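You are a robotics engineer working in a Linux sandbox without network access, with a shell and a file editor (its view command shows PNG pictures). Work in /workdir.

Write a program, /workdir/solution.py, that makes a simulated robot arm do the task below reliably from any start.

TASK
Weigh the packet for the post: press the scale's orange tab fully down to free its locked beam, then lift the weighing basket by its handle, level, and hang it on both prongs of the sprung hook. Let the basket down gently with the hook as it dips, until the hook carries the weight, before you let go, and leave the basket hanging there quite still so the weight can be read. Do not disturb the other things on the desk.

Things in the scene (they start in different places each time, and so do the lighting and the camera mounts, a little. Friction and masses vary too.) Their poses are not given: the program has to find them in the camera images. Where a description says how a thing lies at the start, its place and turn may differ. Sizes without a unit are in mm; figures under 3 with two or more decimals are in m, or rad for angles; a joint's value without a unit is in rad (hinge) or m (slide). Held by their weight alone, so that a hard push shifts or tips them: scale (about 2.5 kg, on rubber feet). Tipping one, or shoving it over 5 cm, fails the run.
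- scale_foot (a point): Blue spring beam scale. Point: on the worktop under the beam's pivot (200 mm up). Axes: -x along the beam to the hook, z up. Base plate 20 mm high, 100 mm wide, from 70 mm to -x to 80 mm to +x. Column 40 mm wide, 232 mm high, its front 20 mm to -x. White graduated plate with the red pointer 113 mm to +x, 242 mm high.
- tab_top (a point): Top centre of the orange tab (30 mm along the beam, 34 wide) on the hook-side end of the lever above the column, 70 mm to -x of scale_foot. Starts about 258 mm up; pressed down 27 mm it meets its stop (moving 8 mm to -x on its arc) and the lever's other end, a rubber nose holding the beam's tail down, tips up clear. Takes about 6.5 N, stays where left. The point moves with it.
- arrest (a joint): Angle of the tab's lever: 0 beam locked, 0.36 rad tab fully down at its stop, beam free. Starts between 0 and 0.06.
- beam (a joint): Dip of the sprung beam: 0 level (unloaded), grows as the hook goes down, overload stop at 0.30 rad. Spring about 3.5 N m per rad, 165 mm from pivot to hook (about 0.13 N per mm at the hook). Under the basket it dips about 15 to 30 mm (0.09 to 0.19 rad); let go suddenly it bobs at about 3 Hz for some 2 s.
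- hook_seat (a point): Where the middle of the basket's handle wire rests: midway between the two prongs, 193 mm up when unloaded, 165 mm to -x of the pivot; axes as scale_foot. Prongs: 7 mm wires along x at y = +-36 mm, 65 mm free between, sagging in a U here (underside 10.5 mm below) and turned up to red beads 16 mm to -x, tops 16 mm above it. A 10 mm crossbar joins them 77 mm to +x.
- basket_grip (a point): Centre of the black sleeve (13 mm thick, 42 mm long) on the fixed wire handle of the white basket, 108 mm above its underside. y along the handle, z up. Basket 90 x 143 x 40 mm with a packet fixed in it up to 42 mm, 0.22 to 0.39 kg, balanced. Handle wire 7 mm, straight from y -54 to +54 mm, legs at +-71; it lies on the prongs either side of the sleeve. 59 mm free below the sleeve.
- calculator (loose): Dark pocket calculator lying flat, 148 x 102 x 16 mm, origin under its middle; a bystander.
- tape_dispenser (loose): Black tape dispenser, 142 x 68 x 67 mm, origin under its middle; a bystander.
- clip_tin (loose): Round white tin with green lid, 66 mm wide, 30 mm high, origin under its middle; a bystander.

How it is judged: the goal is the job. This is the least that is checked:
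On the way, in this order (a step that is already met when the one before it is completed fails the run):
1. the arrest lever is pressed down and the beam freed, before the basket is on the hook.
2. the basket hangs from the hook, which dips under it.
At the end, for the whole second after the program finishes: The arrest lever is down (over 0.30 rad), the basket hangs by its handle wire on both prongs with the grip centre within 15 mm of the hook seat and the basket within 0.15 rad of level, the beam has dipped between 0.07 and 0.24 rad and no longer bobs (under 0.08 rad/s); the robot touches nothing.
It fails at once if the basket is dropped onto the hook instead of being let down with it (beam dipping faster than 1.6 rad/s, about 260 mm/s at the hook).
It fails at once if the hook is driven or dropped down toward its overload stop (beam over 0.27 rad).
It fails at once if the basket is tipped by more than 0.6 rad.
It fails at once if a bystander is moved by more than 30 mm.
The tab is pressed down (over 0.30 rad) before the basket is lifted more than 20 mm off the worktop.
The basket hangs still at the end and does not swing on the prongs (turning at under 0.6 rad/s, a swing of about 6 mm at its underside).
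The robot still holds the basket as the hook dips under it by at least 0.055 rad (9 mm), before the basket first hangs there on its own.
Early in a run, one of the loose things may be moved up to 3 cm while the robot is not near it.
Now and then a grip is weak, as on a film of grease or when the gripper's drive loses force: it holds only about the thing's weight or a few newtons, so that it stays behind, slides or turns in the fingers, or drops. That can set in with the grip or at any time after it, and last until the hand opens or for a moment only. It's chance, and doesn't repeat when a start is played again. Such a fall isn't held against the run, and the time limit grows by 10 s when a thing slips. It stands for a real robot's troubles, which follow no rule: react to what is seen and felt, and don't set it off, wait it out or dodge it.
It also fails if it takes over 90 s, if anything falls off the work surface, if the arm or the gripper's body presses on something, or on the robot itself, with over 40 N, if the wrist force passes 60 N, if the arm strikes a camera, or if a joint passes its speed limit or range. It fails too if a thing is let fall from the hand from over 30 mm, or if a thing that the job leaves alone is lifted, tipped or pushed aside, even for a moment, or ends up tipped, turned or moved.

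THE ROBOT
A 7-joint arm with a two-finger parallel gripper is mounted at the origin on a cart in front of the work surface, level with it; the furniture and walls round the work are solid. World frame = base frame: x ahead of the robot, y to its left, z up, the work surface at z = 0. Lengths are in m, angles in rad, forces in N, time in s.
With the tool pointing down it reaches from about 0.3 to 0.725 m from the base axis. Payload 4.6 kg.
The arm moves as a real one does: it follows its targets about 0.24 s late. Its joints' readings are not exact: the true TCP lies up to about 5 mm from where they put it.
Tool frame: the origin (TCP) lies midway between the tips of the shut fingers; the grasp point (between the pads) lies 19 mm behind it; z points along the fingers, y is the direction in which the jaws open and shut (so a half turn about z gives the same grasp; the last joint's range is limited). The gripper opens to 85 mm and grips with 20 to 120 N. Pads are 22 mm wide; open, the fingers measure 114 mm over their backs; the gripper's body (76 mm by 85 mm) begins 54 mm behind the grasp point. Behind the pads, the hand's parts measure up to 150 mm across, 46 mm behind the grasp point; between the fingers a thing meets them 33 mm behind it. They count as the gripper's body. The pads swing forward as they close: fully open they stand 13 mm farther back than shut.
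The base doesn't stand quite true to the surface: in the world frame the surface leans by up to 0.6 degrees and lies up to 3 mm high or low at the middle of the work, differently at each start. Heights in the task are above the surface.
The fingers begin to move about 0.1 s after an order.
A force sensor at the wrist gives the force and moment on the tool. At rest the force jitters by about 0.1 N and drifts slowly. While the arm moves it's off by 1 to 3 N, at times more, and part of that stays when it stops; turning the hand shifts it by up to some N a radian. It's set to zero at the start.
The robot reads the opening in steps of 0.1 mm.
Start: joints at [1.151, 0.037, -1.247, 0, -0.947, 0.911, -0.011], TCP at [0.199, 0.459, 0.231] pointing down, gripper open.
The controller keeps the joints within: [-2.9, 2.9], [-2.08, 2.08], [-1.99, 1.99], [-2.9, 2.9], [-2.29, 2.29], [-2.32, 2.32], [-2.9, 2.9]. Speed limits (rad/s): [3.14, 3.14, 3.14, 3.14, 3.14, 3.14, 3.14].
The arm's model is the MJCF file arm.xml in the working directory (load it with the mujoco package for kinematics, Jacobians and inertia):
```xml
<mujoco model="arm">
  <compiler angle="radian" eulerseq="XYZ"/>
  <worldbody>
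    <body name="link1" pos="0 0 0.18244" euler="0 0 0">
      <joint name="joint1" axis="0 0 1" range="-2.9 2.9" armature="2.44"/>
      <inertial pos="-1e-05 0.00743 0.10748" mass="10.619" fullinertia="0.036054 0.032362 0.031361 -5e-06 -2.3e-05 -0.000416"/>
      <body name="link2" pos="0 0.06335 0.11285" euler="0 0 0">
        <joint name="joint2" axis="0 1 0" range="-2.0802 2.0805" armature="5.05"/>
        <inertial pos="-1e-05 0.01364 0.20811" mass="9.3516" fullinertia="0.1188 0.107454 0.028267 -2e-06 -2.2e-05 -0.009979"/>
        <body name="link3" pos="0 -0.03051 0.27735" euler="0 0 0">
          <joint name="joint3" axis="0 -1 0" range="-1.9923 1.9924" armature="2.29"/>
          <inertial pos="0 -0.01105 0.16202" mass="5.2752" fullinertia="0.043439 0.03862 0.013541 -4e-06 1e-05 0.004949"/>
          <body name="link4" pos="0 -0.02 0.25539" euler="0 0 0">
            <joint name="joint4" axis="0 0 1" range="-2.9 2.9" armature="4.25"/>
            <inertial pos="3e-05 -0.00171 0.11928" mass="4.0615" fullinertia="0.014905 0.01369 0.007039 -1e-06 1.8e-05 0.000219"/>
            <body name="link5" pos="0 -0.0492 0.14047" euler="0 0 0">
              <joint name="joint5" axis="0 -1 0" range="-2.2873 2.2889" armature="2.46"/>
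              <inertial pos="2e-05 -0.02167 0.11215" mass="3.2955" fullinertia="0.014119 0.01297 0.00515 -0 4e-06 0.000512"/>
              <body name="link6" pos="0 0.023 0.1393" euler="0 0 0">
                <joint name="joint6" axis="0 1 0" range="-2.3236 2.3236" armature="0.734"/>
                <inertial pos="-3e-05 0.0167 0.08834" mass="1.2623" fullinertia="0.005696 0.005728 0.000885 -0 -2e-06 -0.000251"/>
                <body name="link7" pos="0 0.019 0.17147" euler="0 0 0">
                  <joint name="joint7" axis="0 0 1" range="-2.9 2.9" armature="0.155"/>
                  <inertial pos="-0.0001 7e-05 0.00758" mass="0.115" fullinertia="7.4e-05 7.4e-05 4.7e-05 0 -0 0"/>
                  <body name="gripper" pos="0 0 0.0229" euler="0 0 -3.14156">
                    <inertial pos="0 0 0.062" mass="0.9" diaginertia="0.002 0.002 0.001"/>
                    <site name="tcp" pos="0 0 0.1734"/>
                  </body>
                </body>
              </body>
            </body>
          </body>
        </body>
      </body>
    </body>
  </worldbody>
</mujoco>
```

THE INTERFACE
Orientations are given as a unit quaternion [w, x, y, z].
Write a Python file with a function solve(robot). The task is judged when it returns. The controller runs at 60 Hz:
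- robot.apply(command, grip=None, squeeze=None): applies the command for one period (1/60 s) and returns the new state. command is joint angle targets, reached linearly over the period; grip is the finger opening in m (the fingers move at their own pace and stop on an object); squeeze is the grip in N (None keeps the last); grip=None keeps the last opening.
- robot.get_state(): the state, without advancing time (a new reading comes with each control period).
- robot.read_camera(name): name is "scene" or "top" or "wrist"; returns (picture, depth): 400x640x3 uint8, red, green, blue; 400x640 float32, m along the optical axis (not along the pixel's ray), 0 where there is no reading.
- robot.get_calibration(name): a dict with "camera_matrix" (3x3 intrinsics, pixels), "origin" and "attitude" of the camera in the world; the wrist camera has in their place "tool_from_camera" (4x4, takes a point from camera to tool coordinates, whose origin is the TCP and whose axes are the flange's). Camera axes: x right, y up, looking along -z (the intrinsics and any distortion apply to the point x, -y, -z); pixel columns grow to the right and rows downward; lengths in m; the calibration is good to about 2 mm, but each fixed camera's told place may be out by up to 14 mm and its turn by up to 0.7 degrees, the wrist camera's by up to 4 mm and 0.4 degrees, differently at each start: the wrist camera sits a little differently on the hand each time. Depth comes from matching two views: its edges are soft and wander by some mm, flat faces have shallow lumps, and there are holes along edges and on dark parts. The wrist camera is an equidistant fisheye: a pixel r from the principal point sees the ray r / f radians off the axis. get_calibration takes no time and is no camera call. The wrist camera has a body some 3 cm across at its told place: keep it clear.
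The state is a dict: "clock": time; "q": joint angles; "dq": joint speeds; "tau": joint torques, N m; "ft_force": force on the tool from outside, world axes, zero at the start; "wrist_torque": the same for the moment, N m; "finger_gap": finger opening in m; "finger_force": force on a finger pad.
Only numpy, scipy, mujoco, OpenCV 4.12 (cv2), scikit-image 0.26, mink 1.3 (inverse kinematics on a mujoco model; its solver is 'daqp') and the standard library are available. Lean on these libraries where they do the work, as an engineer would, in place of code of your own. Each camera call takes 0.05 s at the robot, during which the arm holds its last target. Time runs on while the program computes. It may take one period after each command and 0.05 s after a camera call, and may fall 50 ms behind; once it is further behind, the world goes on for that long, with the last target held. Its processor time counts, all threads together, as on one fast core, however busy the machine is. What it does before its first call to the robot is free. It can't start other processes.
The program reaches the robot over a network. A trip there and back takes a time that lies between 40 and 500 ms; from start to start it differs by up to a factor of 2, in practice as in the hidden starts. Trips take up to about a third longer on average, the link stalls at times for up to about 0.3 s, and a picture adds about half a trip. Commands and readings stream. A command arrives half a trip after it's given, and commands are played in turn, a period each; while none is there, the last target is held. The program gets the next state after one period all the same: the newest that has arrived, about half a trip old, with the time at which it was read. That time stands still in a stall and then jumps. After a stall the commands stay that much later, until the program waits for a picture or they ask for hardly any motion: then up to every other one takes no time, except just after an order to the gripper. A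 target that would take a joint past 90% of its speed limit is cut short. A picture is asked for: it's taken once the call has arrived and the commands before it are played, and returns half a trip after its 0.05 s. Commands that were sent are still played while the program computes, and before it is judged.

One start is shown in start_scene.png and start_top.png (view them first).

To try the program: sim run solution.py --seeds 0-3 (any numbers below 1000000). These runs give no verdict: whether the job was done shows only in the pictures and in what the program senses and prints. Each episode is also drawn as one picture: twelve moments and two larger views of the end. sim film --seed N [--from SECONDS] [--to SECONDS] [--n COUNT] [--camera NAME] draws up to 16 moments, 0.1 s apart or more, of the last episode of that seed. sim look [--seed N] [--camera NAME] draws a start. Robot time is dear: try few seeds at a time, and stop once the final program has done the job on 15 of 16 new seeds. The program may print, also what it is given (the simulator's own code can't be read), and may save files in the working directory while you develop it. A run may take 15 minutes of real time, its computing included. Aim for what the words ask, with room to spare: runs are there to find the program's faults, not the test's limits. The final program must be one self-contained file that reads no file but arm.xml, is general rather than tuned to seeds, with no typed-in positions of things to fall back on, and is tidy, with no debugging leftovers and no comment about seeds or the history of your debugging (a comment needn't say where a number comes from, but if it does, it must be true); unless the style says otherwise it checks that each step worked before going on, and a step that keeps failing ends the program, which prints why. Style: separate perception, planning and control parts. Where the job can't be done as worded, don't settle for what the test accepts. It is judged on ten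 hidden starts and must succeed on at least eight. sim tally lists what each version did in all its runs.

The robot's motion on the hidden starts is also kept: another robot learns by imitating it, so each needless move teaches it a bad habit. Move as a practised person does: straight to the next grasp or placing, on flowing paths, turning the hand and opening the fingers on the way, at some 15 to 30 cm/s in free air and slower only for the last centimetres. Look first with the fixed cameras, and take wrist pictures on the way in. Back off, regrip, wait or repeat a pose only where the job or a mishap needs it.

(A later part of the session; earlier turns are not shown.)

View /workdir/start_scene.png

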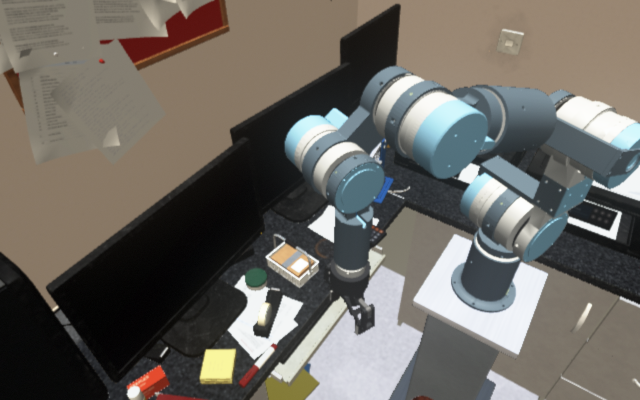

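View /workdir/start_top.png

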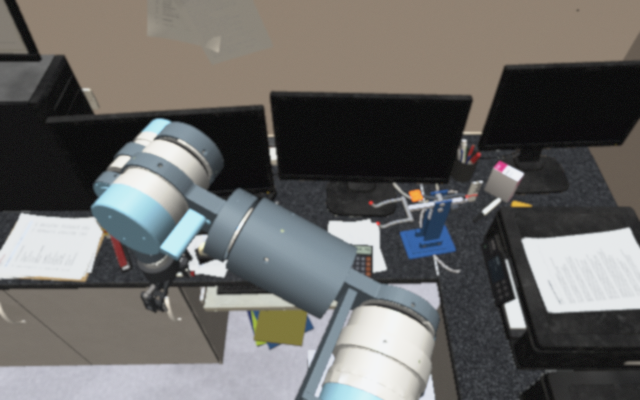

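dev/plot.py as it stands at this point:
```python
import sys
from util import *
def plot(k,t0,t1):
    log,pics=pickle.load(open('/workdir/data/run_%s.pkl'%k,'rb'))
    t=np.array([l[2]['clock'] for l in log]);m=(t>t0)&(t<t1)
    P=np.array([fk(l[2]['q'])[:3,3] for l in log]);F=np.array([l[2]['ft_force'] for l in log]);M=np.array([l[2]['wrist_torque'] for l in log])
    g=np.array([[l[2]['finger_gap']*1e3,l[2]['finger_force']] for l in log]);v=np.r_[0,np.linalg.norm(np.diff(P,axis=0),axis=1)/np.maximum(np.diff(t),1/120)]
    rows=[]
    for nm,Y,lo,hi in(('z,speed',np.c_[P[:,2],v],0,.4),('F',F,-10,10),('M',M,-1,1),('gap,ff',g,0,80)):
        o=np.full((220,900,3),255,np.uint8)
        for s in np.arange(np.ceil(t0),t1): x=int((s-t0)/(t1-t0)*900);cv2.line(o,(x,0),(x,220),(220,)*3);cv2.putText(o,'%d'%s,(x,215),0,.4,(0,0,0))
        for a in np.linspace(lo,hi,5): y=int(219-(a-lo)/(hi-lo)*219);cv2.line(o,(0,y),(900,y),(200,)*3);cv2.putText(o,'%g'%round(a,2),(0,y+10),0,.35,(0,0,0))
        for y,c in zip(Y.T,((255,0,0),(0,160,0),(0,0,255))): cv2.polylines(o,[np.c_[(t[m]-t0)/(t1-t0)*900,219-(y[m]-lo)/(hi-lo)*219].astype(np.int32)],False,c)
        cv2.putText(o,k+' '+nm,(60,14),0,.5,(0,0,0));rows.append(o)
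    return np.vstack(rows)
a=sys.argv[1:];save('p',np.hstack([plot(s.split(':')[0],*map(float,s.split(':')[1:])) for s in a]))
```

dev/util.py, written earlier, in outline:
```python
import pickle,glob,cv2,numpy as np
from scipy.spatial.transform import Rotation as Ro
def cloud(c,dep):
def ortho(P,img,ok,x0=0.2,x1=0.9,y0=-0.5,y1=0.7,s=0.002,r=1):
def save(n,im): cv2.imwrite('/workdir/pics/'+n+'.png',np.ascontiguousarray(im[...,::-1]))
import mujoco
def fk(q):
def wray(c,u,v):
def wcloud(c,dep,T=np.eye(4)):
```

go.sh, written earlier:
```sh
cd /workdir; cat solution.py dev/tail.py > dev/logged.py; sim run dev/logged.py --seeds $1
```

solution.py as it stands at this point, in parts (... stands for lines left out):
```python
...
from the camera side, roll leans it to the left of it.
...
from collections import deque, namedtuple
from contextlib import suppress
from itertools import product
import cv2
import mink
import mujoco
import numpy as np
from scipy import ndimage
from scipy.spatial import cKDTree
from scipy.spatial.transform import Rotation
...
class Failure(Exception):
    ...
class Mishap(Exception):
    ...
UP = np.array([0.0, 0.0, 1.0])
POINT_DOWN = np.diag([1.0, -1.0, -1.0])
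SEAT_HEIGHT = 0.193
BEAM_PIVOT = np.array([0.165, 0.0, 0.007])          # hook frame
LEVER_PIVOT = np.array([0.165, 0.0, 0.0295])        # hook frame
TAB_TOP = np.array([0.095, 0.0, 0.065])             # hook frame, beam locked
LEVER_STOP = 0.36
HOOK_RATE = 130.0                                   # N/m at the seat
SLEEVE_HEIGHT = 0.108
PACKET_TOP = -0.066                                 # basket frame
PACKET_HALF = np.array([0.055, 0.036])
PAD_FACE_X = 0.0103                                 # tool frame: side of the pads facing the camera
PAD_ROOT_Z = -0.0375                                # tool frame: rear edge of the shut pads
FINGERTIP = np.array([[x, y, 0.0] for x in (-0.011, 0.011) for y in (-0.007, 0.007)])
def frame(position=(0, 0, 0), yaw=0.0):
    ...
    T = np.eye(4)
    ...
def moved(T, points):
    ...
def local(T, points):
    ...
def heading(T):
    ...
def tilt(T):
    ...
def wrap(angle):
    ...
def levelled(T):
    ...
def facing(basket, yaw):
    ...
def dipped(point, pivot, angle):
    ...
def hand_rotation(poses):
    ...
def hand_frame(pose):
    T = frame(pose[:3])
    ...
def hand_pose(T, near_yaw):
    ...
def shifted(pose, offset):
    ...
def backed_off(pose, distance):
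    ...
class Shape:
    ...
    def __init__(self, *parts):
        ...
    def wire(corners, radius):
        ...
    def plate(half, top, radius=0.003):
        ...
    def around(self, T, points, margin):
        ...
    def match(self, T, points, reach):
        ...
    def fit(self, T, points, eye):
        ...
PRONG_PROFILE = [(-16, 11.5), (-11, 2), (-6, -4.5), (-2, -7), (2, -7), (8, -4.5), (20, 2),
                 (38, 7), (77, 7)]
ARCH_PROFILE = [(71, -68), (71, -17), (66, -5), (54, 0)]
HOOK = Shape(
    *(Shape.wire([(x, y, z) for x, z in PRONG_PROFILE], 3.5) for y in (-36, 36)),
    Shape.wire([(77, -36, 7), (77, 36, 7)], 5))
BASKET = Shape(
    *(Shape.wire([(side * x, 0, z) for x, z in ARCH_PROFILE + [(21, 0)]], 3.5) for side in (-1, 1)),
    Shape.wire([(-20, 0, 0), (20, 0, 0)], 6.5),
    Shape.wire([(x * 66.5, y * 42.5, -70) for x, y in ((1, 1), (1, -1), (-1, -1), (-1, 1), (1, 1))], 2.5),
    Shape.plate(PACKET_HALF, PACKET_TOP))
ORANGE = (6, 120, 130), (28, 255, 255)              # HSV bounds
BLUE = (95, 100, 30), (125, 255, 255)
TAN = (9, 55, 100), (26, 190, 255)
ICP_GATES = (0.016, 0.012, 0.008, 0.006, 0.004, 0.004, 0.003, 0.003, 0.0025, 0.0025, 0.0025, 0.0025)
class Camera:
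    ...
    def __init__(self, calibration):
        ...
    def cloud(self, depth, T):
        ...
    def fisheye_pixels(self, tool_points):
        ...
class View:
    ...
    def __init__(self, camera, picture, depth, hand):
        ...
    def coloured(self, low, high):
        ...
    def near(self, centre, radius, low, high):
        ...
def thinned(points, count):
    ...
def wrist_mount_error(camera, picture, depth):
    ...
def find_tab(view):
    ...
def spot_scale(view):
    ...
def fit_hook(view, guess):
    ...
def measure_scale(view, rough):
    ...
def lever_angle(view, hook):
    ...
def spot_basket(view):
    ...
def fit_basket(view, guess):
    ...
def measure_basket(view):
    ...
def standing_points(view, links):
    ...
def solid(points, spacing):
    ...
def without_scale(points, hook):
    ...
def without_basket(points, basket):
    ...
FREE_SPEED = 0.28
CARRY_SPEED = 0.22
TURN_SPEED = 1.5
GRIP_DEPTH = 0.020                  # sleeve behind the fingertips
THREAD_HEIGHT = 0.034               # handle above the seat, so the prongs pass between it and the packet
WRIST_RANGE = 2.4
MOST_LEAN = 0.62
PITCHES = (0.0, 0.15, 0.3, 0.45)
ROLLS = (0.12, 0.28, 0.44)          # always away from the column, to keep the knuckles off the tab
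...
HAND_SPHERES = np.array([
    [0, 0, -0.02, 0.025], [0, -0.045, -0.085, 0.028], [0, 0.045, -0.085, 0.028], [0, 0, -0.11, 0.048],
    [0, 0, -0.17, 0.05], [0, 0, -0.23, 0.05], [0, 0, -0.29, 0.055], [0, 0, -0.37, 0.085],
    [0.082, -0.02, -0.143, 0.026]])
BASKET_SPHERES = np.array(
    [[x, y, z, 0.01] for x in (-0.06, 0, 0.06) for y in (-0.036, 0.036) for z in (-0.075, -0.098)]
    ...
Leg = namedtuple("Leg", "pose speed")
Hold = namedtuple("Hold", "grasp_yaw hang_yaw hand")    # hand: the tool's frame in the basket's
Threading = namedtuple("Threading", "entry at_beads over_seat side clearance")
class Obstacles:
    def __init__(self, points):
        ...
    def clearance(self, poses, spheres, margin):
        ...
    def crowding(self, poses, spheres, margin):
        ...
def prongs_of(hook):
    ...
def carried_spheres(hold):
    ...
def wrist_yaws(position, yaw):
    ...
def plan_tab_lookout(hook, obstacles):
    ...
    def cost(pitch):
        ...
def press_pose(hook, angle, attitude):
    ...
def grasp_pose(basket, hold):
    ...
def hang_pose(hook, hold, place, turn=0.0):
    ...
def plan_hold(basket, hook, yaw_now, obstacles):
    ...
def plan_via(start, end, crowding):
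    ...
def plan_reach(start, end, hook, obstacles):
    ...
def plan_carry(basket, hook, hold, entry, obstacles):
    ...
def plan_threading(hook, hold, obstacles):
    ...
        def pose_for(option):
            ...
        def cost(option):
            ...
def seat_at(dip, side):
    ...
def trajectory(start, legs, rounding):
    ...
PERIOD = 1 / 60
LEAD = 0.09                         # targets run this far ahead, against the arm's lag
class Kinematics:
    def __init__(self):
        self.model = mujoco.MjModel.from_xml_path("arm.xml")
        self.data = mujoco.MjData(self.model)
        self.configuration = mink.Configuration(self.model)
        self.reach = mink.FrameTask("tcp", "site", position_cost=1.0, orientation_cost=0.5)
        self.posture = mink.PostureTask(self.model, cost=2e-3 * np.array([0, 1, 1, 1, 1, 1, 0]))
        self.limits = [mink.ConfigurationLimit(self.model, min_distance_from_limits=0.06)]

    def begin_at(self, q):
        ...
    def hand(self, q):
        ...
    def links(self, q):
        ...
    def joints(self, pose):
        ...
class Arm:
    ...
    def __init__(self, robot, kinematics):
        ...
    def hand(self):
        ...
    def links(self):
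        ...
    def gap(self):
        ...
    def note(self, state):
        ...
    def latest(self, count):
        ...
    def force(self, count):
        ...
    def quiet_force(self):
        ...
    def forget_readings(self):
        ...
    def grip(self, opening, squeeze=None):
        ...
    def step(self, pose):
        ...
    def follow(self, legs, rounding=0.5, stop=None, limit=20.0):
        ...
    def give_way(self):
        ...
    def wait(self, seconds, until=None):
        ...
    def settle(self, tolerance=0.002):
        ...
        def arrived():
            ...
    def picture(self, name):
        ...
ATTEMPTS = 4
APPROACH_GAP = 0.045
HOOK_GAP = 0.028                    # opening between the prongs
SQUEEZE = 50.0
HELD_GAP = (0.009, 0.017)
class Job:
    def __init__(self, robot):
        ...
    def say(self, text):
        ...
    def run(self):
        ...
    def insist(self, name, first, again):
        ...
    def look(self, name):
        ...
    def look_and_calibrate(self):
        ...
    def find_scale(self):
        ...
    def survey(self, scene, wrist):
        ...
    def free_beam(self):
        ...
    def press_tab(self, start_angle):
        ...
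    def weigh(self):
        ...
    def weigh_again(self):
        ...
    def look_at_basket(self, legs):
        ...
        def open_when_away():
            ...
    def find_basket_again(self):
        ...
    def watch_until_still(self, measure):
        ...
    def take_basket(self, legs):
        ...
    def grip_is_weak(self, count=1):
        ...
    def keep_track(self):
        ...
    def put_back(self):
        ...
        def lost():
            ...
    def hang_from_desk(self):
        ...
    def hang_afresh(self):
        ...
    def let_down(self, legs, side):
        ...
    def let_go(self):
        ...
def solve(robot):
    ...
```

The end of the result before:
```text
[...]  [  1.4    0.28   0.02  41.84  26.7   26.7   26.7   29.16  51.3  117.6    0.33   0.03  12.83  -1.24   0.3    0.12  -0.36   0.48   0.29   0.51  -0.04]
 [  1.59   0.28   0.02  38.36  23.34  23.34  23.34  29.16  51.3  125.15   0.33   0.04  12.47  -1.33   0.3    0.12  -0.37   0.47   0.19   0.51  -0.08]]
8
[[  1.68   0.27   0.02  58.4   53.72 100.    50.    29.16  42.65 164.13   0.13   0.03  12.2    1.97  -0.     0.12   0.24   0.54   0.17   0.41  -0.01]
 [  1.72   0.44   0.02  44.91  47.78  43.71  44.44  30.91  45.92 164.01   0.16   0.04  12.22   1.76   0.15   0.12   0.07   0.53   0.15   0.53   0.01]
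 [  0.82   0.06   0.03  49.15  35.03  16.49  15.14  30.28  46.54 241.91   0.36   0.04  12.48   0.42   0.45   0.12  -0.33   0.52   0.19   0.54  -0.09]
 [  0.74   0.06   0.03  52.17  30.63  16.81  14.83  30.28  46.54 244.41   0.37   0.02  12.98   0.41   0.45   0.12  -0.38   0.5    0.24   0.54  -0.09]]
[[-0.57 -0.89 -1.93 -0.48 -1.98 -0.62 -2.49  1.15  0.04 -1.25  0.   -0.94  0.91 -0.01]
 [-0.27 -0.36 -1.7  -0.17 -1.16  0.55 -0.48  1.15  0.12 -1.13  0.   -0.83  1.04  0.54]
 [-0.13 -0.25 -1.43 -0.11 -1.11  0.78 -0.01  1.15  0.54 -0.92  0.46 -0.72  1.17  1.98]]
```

```bash
cd /workdir; sed -i 's/np.array(\[0, 1, 1, 1, 1, 1, 0\])/np.array([0, 1, 2, 1, 1, 1, 0])/; s/min_distance_from_limits=0.06/min_distance_from_limits=0.1/' solution.py; cd dev; python mc.py | sed -n '2,3p;8p;44,$p'; bash go.sh 20-25
```

```text
[[  0.72   0.1    0.02   8.19  15.15   3.23   3.13  29.16  42.65 115.82   0.11   0.01  11.32  -1.49  -0.     0.12  -0.47   0.43   0.13   0.36  -0.11]
 [  0.74   0.14   0.02  32.76  16.99  10.8   11.28  29.16  46.54 123.96   0.12   0.02  11.53  -1.26  -0.     0.12  -0.44   0.43   0.14   0.39  -0.1 ]
 [  2.45   0.62   0.3  100.   100.   100.    50.    31.14  51.3  252.07   0.48   0.06  13.65   2.79   0.45   0.44   0.48   0.56   0.33   0.57   0.01]]
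[[-0.57 -0.83 -1.89 -0.48 -2.12 -0.81 -2.49  1.15  0.04 -1.25  0.   -0.95  0.91 -0.01]
 [-0.27 -0.31 -1.57 -0.17 -1.29  0.34 -0.48  1.15  0.14 -1.17  0.   -0.88  1.08  0.54]
 [-0.13 -0.22 -1.38 -0.11 -1.2   0.7  -0.01  1.15  0.5  -1.01  0.46 -0.59  1.28  1.98]]
seed 20: ran (18.98 s, 0.45 s of it while the program computed)
  peaks (forces smoothed over 0.04 s; joint_speed as a share of its limit): {'wrist_N': 27.23, 'joint_speed': 0.41}
  printed:
      3.8 s  hook at [ 0.462 -0.025  0.192], turned -1.71, lever at 0.01 rad
      5.7 s  tab pressed to its stop, felt -0.5 mm past the place seen
      8.2 s  basket at [0.516 0.175 0.104], hand turned and leaning [ 1.18 -0.    0.12]
     12.2 s  before the hook, the basket is 0.5 mm and 0.00 rad off its place in the hand
     15.3 s  the hook carries the basket, 22.4 mm down
     17.6 s  the basket hangs still, 23.3 mm down, 0.7 mm off the seat, 0.007 rad off level
    log 0.2867
seed 21: ran (20.57 s, 0.66 s of it while the program computed)
  peaks (forces smoothed over 0.04 s; joint_speed as a share of its limit): {'wrist_N': 33.67, 'joint_speed': 0.67}
  printed:
      3.8 s  hook at [ 0.518 -0.043  0.193], turned -2.03, lever at -0.01 rad
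      5.7 s  tab pressed to its stop, felt -2.8 mm past the place seen
      8.9 s  basket at [0.497 0.202 0.107], hand turned and leaning [0.82 0.3  0.11]
     13.8 s  before the hook, the basket is 2.6 mm and 0.00 rad off its place in the hand
     17.0 s  the hook carries the basket, 22.7 mm down
     19.2 s  the basket hangs still, 23.8 mm down, 1.0 mm off the seat, 0.007 rad off level
    log 0.2750
seed 22: ran (24.57 s, 0.65 s of it while the program computed)
  peaks (forces smoothed over 0.04 s; joint_speed as a share of its limit): {'wrist_N': 41.46, 'joint_speed': 0.56}
  printed:
      3.9 s  hook at [ 0.438 -0.114  0.19 ], turned -1.07, lever at 0.02 rad
      6.2 s  tab pressed to its stop, felt +0.3 mm past the place seen
      7.4 s  hanging the basket: the hand met something unexpected
     12.7 s  basket at [0.481 0.189 0.104], hand turned and leaning [2.03 0.   0.11]
     17.0 s  before the hook, the basket is 0.8 mm and 0.00 rad off its place in the hand
     21.0 s  the hook carries the basket, 23.3 mm down
     23.1 s  the basket hangs still, 24.6 mm down, 1.1 mm off the seat, 0.010 rad off level
    log 0.2837
seed 23: ran (23.92 s, 0.46 s of it while the program computed)
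  peaks (forces smoothed over 0.04 s; joint_speed as a share of its limit): {'wrist_N': 27.46, 'joint_speed': 0.51}
  printed:
      4.0 s  hook at [ 0.439 -0.093  0.194], turned -1.08, lever at -0.01 rad
      5.8 s  tab pressed to its stop, felt -1.1 mm past the place seen
      8.7 s  basket at [0.494 0.188 0.107], hand turned and leaning [-0.48  0.15  0.13]
     10.8 s  hanging the basket: the grip has gone weak
     13.0 s  basket at [0.493 0.186 0.108], hand turned and leaning [-0.49  0.15  0.13]
     17.2 s  before the hook, the basket is 1.2 mm and 0.00 rad off its place in the hand
     20.4 s  the hook carries the basket, 23.5 mm down
     22.5 s  the basket hangs still, 25.4 mm down, 1.3 mm off the seat, 0.002 rad off level
    log 0.3071
seed 24: ran (19.47 s, 0.19 s of it while the program computed)
  peaks (forces smoothed over 0.04 s; joint_speed as a share of its limit): {'wrist_N': 22.96, 'joint_speed': 0.47}
  printed:
      3.9 s  hook at [ 0.486 -0.096  0.19 ], turned -1.23, lever at 0.03 rad
      6.0 s  tab pressed to its stop, felt +1.7 mm past the place seen
      8.7 s  basket at [0.516 0.204 0.106], hand turned and leaning [-0.08  0.45  0.11]
     12.8 s  before the hook, the basket is 0.9 mm and 0.01 rad off its place in the hand
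     15.9 s  the hook carries the basket, 20.2 mm down
     18.1 s  the basket hangs still, 20.8 mm down, 1.1 mm off the seat, 0.012 rad off level
    log 0.2977
seed 25: ran (19.4 s, 0.13 s of it while the program computed)
  peaks (forces smoothed over 0.04 s; joint_speed as a share of its limit): {'wrist_N': 20.13, 'joint_speed': 0.56}
  printed:
      3.6 s  hook at [ 0.48  -0.073  0.191], turned -1.29, lever at 0.02 rad
      5.6 s  tab pressed to its stop, felt +1.0 mm past the place seen
      7.9 s  basket at [0.499 0.124 0.105], hand turned and leaning [-0.61 -0.01  0.12]
     11.9 s  before the hook, the basket is 0.7 mm and 0.01 rad off its place in the hand
     14.6 s  the hook carries the basket, 17.2 mm down
     18.1 s  the basket hangs still, 22.2 mm down, 8.2 mm off the seat, 0.009 rad off level
    log 0.2962
seed 20 drawn, picture: /workdir/pics/film_28_20.png
seed 21 drawn, picture: /workdir/pics/film_28_21.png
seed 22 drawn, picture: /workdir/pics/film_28_22.png
seed 23 drawn, picture: /workdir/pics/film_28_23.png
seed 24 drawn, picture: /workdir/pics/film_28_24.png
seed 25 drawn, picture: /workdir/pics/film_28_25.png
6 run
```

```bash
cd /workdir/dev; python plot.py 0.2962:11:18 0.3071:9:14; cat > t4.py <<'E'
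from util import *
import sys
for a in sys.argv[1:]:
    k,t0,t1=a.split(':');log,pics=pickle.load(open('../data/run_%s.pkl'%k,'rb'));print(k)
    for c,g,s in log[::4]:
        if float(t0)<s['clock']<float(t1): print('%.2f'%s['clock'],(fk(c)[:3,3]*1e3).round(1),(fk(s['q'])[:3,3]*1e3).round(1),s['ft_force'].round(1),round(s['finger_force'],1))
E
python t4.py 0.2837:4.6:7.5 0.2750:4.5:6.6
```

View /workdir/pics/p.png

```text
0.2837
4.66 [ 483.4 -197.   254.5] [ 475.9 -192.6  297.5] [-0.1  0.5  0.3] 0.0
4.69 [ 482.9 -196.7  253.8] [ 476.8 -193.1  292.9] [ 0.4 -0.   0.1] 0.0
4.69 [ 482.5 -196.3  252. ] [ 476.8 -193.1  292.9] [ 0.4 -0.   0.1] 0.0
4.69 [ 482.  -195.4  249.6] [ 476.8 -193.1  292.9] [ 0.4 -0.   0.1] 0.0
4.69 [ 481.3 -194.1  247.3] [ 476.8 -193.1  292.9] [ 0.4 -0.   0.1] 0.0
5.00 [ 480.7 -193.   244.9] [ 482.6 -196.5  260.1] [ 0.4  0.3 -0.1] 0.0
5.04 [ 480.2 -192.2  242.4] [ 482.9 -196.7  258.7] [ 0.   0.3 -0.2] 0.0
5.13 [ 479.8 -191.5  239.9] [ 483.3 -196.9  256.9] [-0.1  0.3 -0.1] 0.0
5.19 [ 479.5 -190.8  237.3] [ 483.4 -197.   255.9] [-0.6  0.2 -0.1] 0.0
5.26 [ 479.1 -190.2  234.7] [ 483.2 -196.9  254.5] [-0.1  0.4  0.2] 0.0
5.33 [ 478.8 -189.6  232.1] [ 482.7 -196.7  252.7] [-0.5  1.3  7. ] 3.8
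5.40 [ 478.6 -189.2  229.9] [ 482.4 -196.2  251.3] [-0.2  2.1  8. ] 3.9
5.46 [ 478.6 -189.2  229. ] [ 482.  -195.5  249.7] [0.3 1.8 7.8] 3.8
5.53 [ 478.7 -189.3  229.1] [ 481.5 -194.7  247.5] [0.4 1.5 7.7] 3.6
5.59 [ 478.7 -189.4  229.1] [ 481.1 -193.9  245.2] [0.7 1.  7.3] 3.4
5.67 [ 478.7 -189.4  228.7] [ 480.6 -193.   242.5] [0.1 1.  6.6] 3.2
5.71 [ 478.7 -189.4  228.3] [ 480.3 -192.5  240.9] [0.3 0.1 6.6] 3.1
5.78 [ 478.7 -189.4  227.9] [ 480.  -191.9  238.4] [ 0.4 -0.3  6.9] 3.0
5.84 [ 478.7 -189.4  227.5] [ 479.7 -191.3  235.9] [ 1.  -0.5  6.4] 2.8
5.92 [ 478.7 -189.4  227.1] [ 479.3 -190.7  233.1] [ 1.2 -1.2  5.8] 2.6
5.97 [ 478.7 -189.4  226.7] [ 479.2 -190.5  231.9] [ 1.1 -0.9  5.9] 2.5
6.06 [ 478.7 -189.4  226.3] [ 479.2 -190.4  230.8] [ 0.4 -1.  11.3] 5.1
6.06 [ 478.7 -189.4  225.9] [ 479.2 -190.4  230.8] [ 0.4 -1.  11.3] 5.1
6.06 [ 478.7 -189.4  225.5] [ 479.2 -190.4  230.8] [ 0.4 -1.  11.3] 5.1
6.25 [ 478.7 -189.4  225.2] [ 479.4 -190.4  230.1] [-1.3  1.  21.5] 10.2
6.33 [ 478.7 -189.4  225.3] [ 479.5 -190.4  229.8] [-2.1  1.3 25.8] 12.1
6.39 [ 478.7 -189.4  226.6] [ 479.6 -190.4  229.6] [-2.8  2.2 28.1] 13.5
6.46 [ 478.7 -189.4  230.2] [ 479.6 -190.4  229.5] [-3.3  2.6 31.5] 15.0
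6.53 [ 478.7 -189.2  236.4] [ 479.7 -190.4  229.3] [-3.9  3.1 34.3] 16.6
6.59 [ 478.6 -186.6  243.4] [ 479.7 -190.4  229.1] [-4.2  3.6 36.9] 17.9
6.66 [ 478.4 -179.   248.6] [ 479.8 -190.4  228.9] [-4.9  4.  39.9] 19.4
6.72 [ 478.4 -179.1  246.6] [ 479.8 -190.4  228.8] [-5.3  4.6 41.4] 20.4
6.78 [ 478.6 -185.1  241. ] [ 479.8 -190.4  228.8] [-5.4  4.3 40.6] 20.0
6.85 [ 478.8 -189.6  236.8] [ 479.6 -190.3  228.9] [-3.1  2.4 34.5] 16.9
6.91 [ 478.8 -189.6  236.8] [ 479.2 -190.1  229.8] [ 0.3 -1.4 17. ] 7.8
6.99 [ 478.8 -189.6  236.8] [ 478.2 -189.3  232.5] [-0.  -0.2 -0.4] 0.0
7.06 [ 478.8 -189.6  236.8] [ 477.8 -186.8  236.6] [-0.3 -0.5 -1. ] 0.0
7.12 [ 478.8 -189.6  236.8] [ 478.1 -184.5  240.2] [0.  0.3 1.2] 0.0
7.20 [ 478.8 -189.6  236.8] [ 478.4 -183.9  241.8] [-0.2  0.5  0.1] 0.0
7.25 [ 478.8 -189.6  236.8] [ 478.8 -184.9  241.5] [-0.1  0.3  0.2] 0.0
7.25 [ 478.8 -189.6  236.8] [ 478.8 -184.9  241.5] [-0.1  0.3  0.2] 0.0
7.25 [ 478.8 -189.6  236.8] [ 478.8 -184.9  241.5] [-0.1  0.3  0.2] 0.0
7.45 [ 478.8 -189.6  236.8] [ 478.9 -188.7  238.2] [-0.3  0.1 -0.3] 0.0
0.2750
4.53 [ 475.  -130.   260.7] [ 485.7 -109.3  304.3] [ 0.4 -1.7  0.9] 0.0
4.60 [ 475.5 -129.1  259.2] [ 483.5 -113.8  295.3] [-0.1  0.3  0.3] 0.0
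4.67 [ 476.  -128.   257.8] [ 481.4 -118.   286.9] [-0.3  0.4 -0.6] 0.0
4.73 [ 476.4 -127.2  255.4] [ 479.4 -121.9  278.7] [ 0.4 -0.  -0.6] 0.0
4.80 [ 477.  -125.9  253.1] [ 477.6 -125.   271.7] [ 0.6 -1.7  0. ] 0.0
4.87 [ 477.6 -124.7  250.8] [ 476.7 -126.7  266.7] [-0.  -0.4  0. ] 0.0
4.93 [ 478.1 -123.7  248.4] [ 476.5 -127.4  263.1] [-0.4  0.2  0.3] 0.0
4.97 [ 478.5 -122.8  245.9] [ 476.5 -127.5  261.2] [0.2 0.1 0.2] 0.0
5.07 [ 478.9 -122.   243.3] [ 476.7 -127.3  257.6] [0.1 1.6 8.5] 4.3
5.13 [ 479.3 -121.3  240.8] [ 477.3 -126.5  255.6] [-0.2  2.6  8.9] 4.4
5.19 [ 479.6 -120.7  238.2] [ 477.8 -125.7  253.7] [-0.3  2.6  8.2] 4.3
5.27 [ 479.9 -120.2  235.6] [ 478.3 -124.7  251.1] [-0.8  3.2  8.4] 4.3
5.33 [ 480.1 -119.7  233.3] [ 478.7 -123.8  248.6] [-0.4  2.6  8.3] 4.3
5.41 [ 480.1 -119.6  232.2] [ 479.2 -122.9  245.8] [-0.5  3.5  8.9] 4.1
5.46 [ 480.1 -119.7  232.3] [ 479.4 -122.3  243.9] [-0.2  3.6  8.9] 4.1
5.53 [ 480.  -119.8  232.3] [ 479.7 -121.7  241.3] [-0.7  3.3  8.1] 3.9
5.60 [ 480.  -119.8  231.9] [ 480.  -121.   238.5] [-0.5  2.2  7.4] 3.8
5.67 [ 480.  -119.8  231.5] [ 480.2 -120.6  236.4] [-0.9  3.  14.3] 7.3
5.73 [ 480.  -119.8  231.6] [ 480.5 -120.5  235.8] [-2.4  2.8 21.3] 10.6
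5.80 [ 480.  -119.8  232.5] [ 480.8 -120.4  235.5] [-3.4  2.5 25.9] 13.0
5.87 [ 480.  -119.8  235.4] [ 480.9 -120.4  235.2] [-4.1  2.9 30. ] 15.0
5.93 [ 480.  -119.8  241. ] [ 481.1 -120.4  235. ] [-4.7  3.6 32.6] 16.4
6.00 [ 480.  -118.9  248. ] [ 481.2 -120.4  234.9] [-4.7  3.6 33.3] 16.6
6.08 [ 479.9 -115.7  254. ] [ 481.1 -120.4  234.9] [-3.8  3.1 31. ] 15.5
6.13 [ 479.8 -109.3  256.9] [ 480.4 -120.2  235.6] [-1.9  1.1 16.7] 8.3
6.20 [ 479.6 -100.1  256.9] [ 479.8 -120.   237.6] [-0.5  0.  -0.4] 0.0
6.28 [479.4 -89.6 255.6] [ 479.4 -119.2  241.5] [-0.6 -1.   0. ] 0.0
6.34 [479.2 -79.1 254.3] [ 479.7 -117.3  246.3] [-0.4 -0.8  0.4] 0.0
6.41 [479.1 -69.2 253.5] [ 480.3 -113.7  250.5] [-0.5  0.6 -0.8] 0.0
6.47 [478.9 -59.5 253. ] [ 480.6 -108.7  253.3] [ 0.6 -1.1  1. ] 0.0
6.53 [478.7 -49.8 252.4] [ 480.6 -101.3  254.7] [ 1.1 -1.6  0.7] 0.0
```

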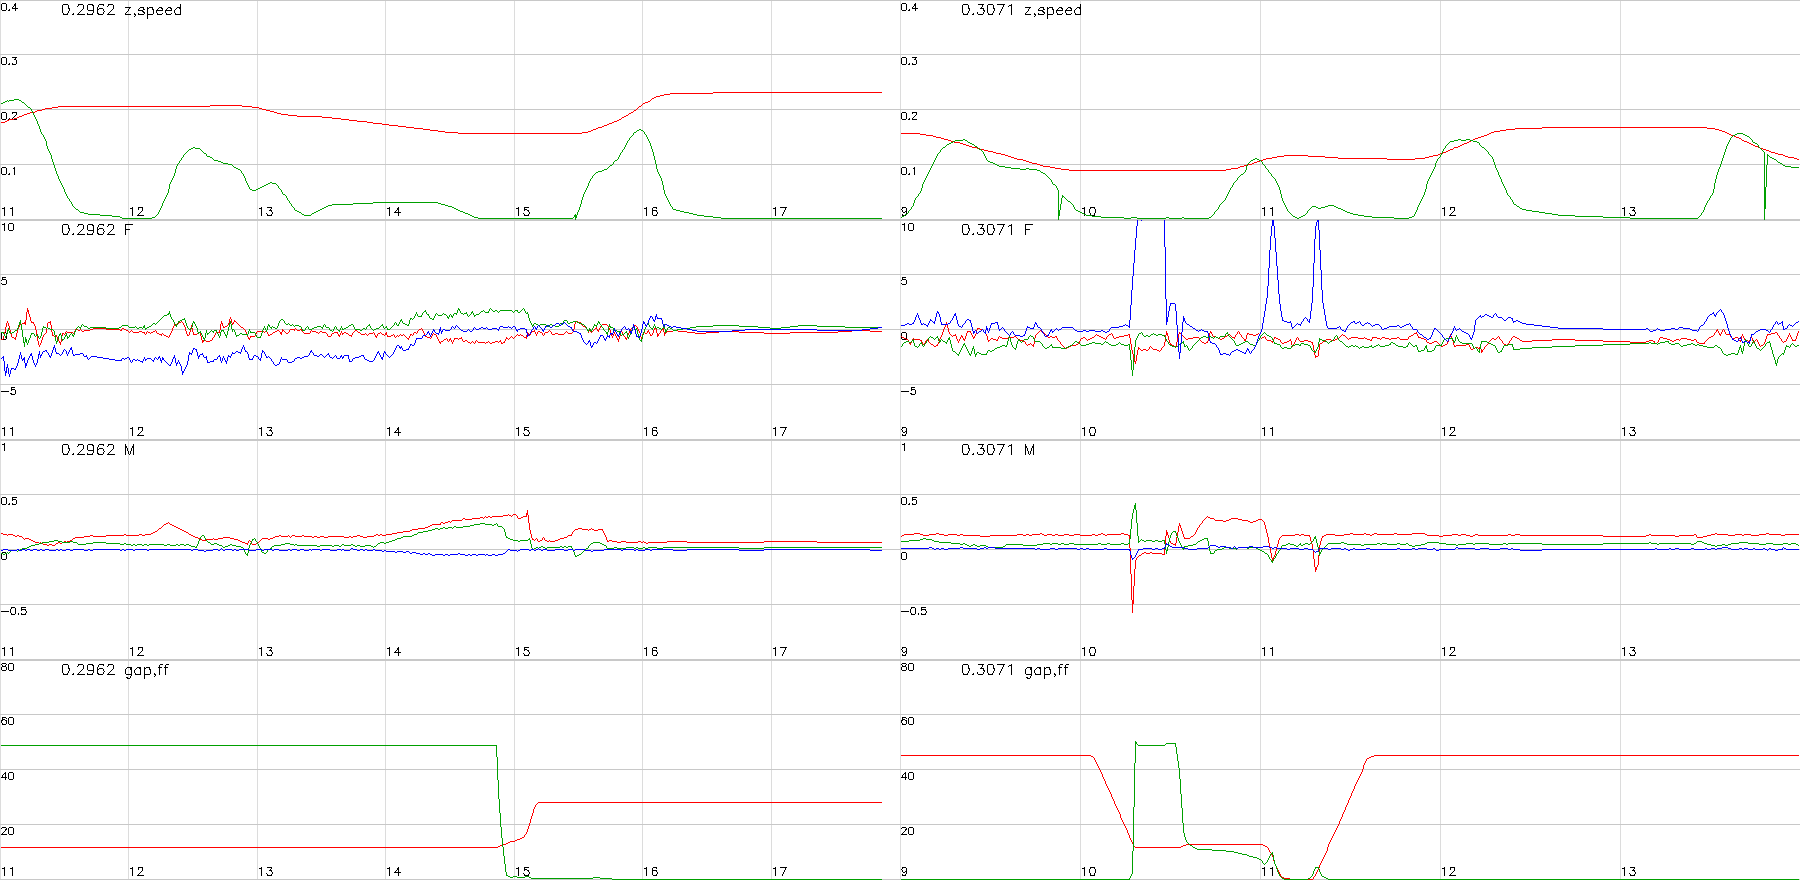

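```bash
cd /workdir/dev; cat > t5.py <<'E'
import sys,time;sys.path.insert(0,'..')
from util import *
import solution as S, os
os.chdir('..');np.set_printoptions(precision=1,suppress=True);ims=[]
for f in sorted(glob.glob('data/run_*')):
    log,pics=pickle.load(open(f,'rb'))
    cams={p[0]:S.Camera(p[1]) for p in pics[:3]}
    V=lambda j:S.View(cams[pics[j][0]],pics[j][2],pics[j][3],fk(pics[j][5]['q']))
    cams['wrist'].mount[:3,3]-=S.wrist_mount_error(cams['wrist'],*pics[2][2:4])
    h,a=S.measure_scale(V(2),S.spot_scale(V(0)));s=f[9:15]
    js=[j for j,p in enumerate(pics) if p[5]['finger_force']>30]
    if not js: continue
    j=js[-1];v=V(j)
    try:
        z=h[2,3];p=v.points[v.near(h[:3,3],.12,z-.02,z+.025)&v.smooth];p=S.thinned(p[S.HOOK.around(h,p,.018)],1200);T,on=S.HOOK.fit(h,p,v.eye)
        h2=S.fit_hook(v,h);s+=' refit %s %.3f tilt %.3f n=%d/%d/%d'%(S.local(h,h2[:3,3])*1e3,S.heading(h2)-S.heading(h),S.tilt(T),((on[:,0]<.06)&(on[:,1]>0)).sum(),((on[:,0]<.06)&(on[:,1]<0)).sum(),(on[:,0]>.06).sum())
    except S.Mishap: s+=' norefit'
    try:
        b=S.fit_basket(V(-1),S.frame(S.moved(h,S.seat_at(.022,0)),S.heading(h)+np.pi/2));p=S.local(h,b[:3,3]);s+=' final off %s'%((p-S.seat_at(-p[2],0))*1e3)
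    except S.Mishap: pass
    print(s)
    if '2962' in f: save('s',np.hstack([pics[2][2],pics[j][2],pics[-1][2]]))
E
python t5.py
```

View /workdir/pics/s.png

```text
0.2750 refit [-10.4  20.3  -0.2] -0.176 tilt 0.050 n=138/326/954 final off [-10.3   5.1  -0.2]
0.2797 refit [-1.9  0.3 -0.4] -0.003 tilt 0.013 n=295/336/588
0.2803 refit [-0.4 -0.6 -0.5] 0.003 tilt 0.017 n=530/449/908 final off [-0.   0.6 -0.2]
0.2837 refit [-0.4  1.5  0.1] -0.001 tilt 0.006 n=395/279/571 final off [-0.2  2.7 -0.2]
0.2867 refit [ 0.2  1.4 -0.8] 0.004 tilt 0.003 n=426/271/599 final off [-0.1  2.1 -0.2]
0.2950 refit [-0.2  1.9 -1.3] -0.007 tilt 0.014 n=433/285/615 final off [-0.1  1.2 -0.1]
0.2962 refit [-14.9  -8.3   1.5] 0.110 tilt 0.022 n=409/148/218
0.2973 refit [-0.2  2.6 -0. ] -0.005 tilt 0.011 n=445/266/577 final off [-0.1  3.1 -0.1]
0.2977 refit [-0.6  1.  -0.2] 0.006 tilt 0.011 n=358/109/624 final off [-0.2  2.  -0.1]
0.2993 refit [-1.2 -1.   0.4] -0.010 tilt 0.008 n=418/251/576 final off [-0.6  0.9 -0.1]
0.3065 refit [-0.9  0.3 -0.2] -0.003 tilt 0.005 n=374/230/586 final off [-0.3  0.3 -0.1]
0.3071 refit [-2.2  0.7  0.3] -0.007 tilt 0.006 n=402/242/616 final off [-1.5  1.8 -0.2]
0.3107 refit [-1.1  0.1 -0.8] 0.002 tilt 0.010 n=664/262/1216 final off [-0.7  1.1 -0.2]
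```

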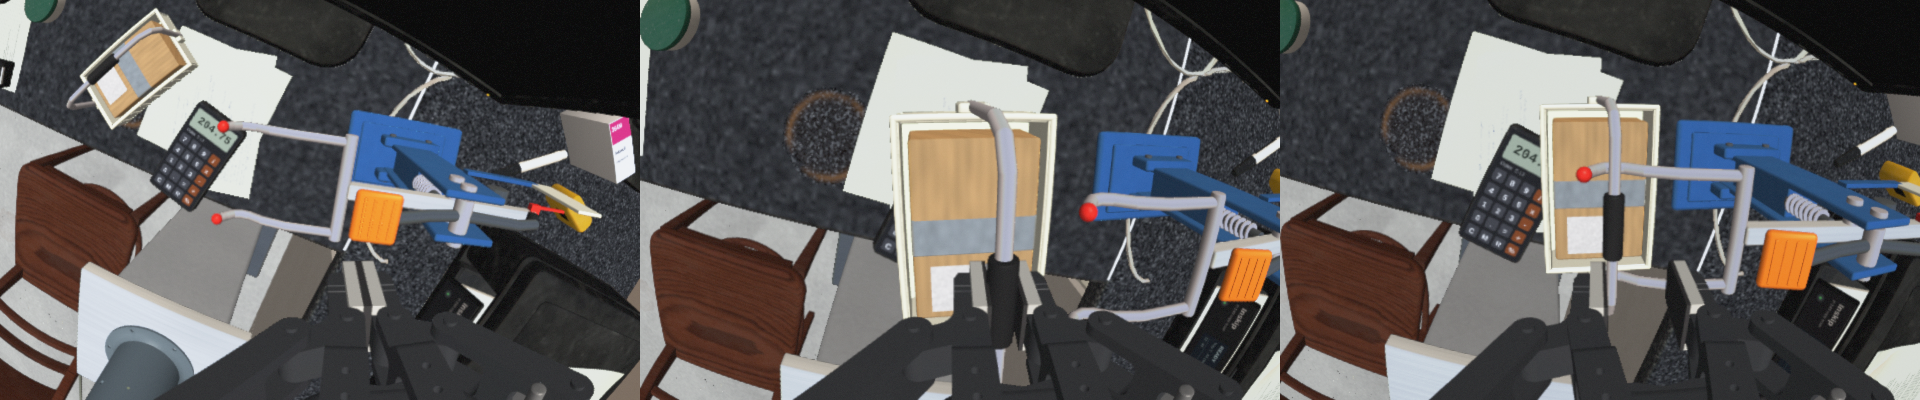

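```bash
cd /workdir/dev; cat > t6.py <<'E'
import sys,time;sys.path.insert(0,'..')
from util import *
import solution as S, os
os.chdir('..');np.set_printoptions(precision=3,suppress=True);rows=[]
for k in sys.argv[1:]:
    log,pics=pickle.load(open('data/run_%s.pkl'%k,'rb'))
    cams={p[0]:S.Camera(p[1]) for p in pics[:3]}
    V=lambda j:S.View(cams[pics[j][0]],pics[j][2],pics[j][3],fk(pics[j][5]['q']))
    cams['wrist'].mount[:3,3]-=S.wrist_mount_error(cams['wrist'],*pics[2][2:4])
    h,a=S.measure_scale(V(2),S.spot_scale(V(0)))
    j=[j for j,p in enumerate(pics) if p[5]['finger_force']>30][-1];h2=S.fit_hook(V(j),h);r=[]
    for i in (2,3,j):
        im=pics[i][2].copy()
        for T,c in((h,(0,255,0)),(h2,(255,0,255))):
            u,v=cams['wrist'].fisheye_pixels(S.local(V(i).hand,S.moved(T,S.HOOK.spheres[::6,:3])))
            for a,b in zip(u,v): cv2.circle(im,(int(a),int(b)),1,c,-1)
        r.append(im)
    rows.append(np.hstack(r))
save('s',np.vstack(rows))
E
python t6.py 0.2962 0.2750
```

View /workdir/pics/s.png

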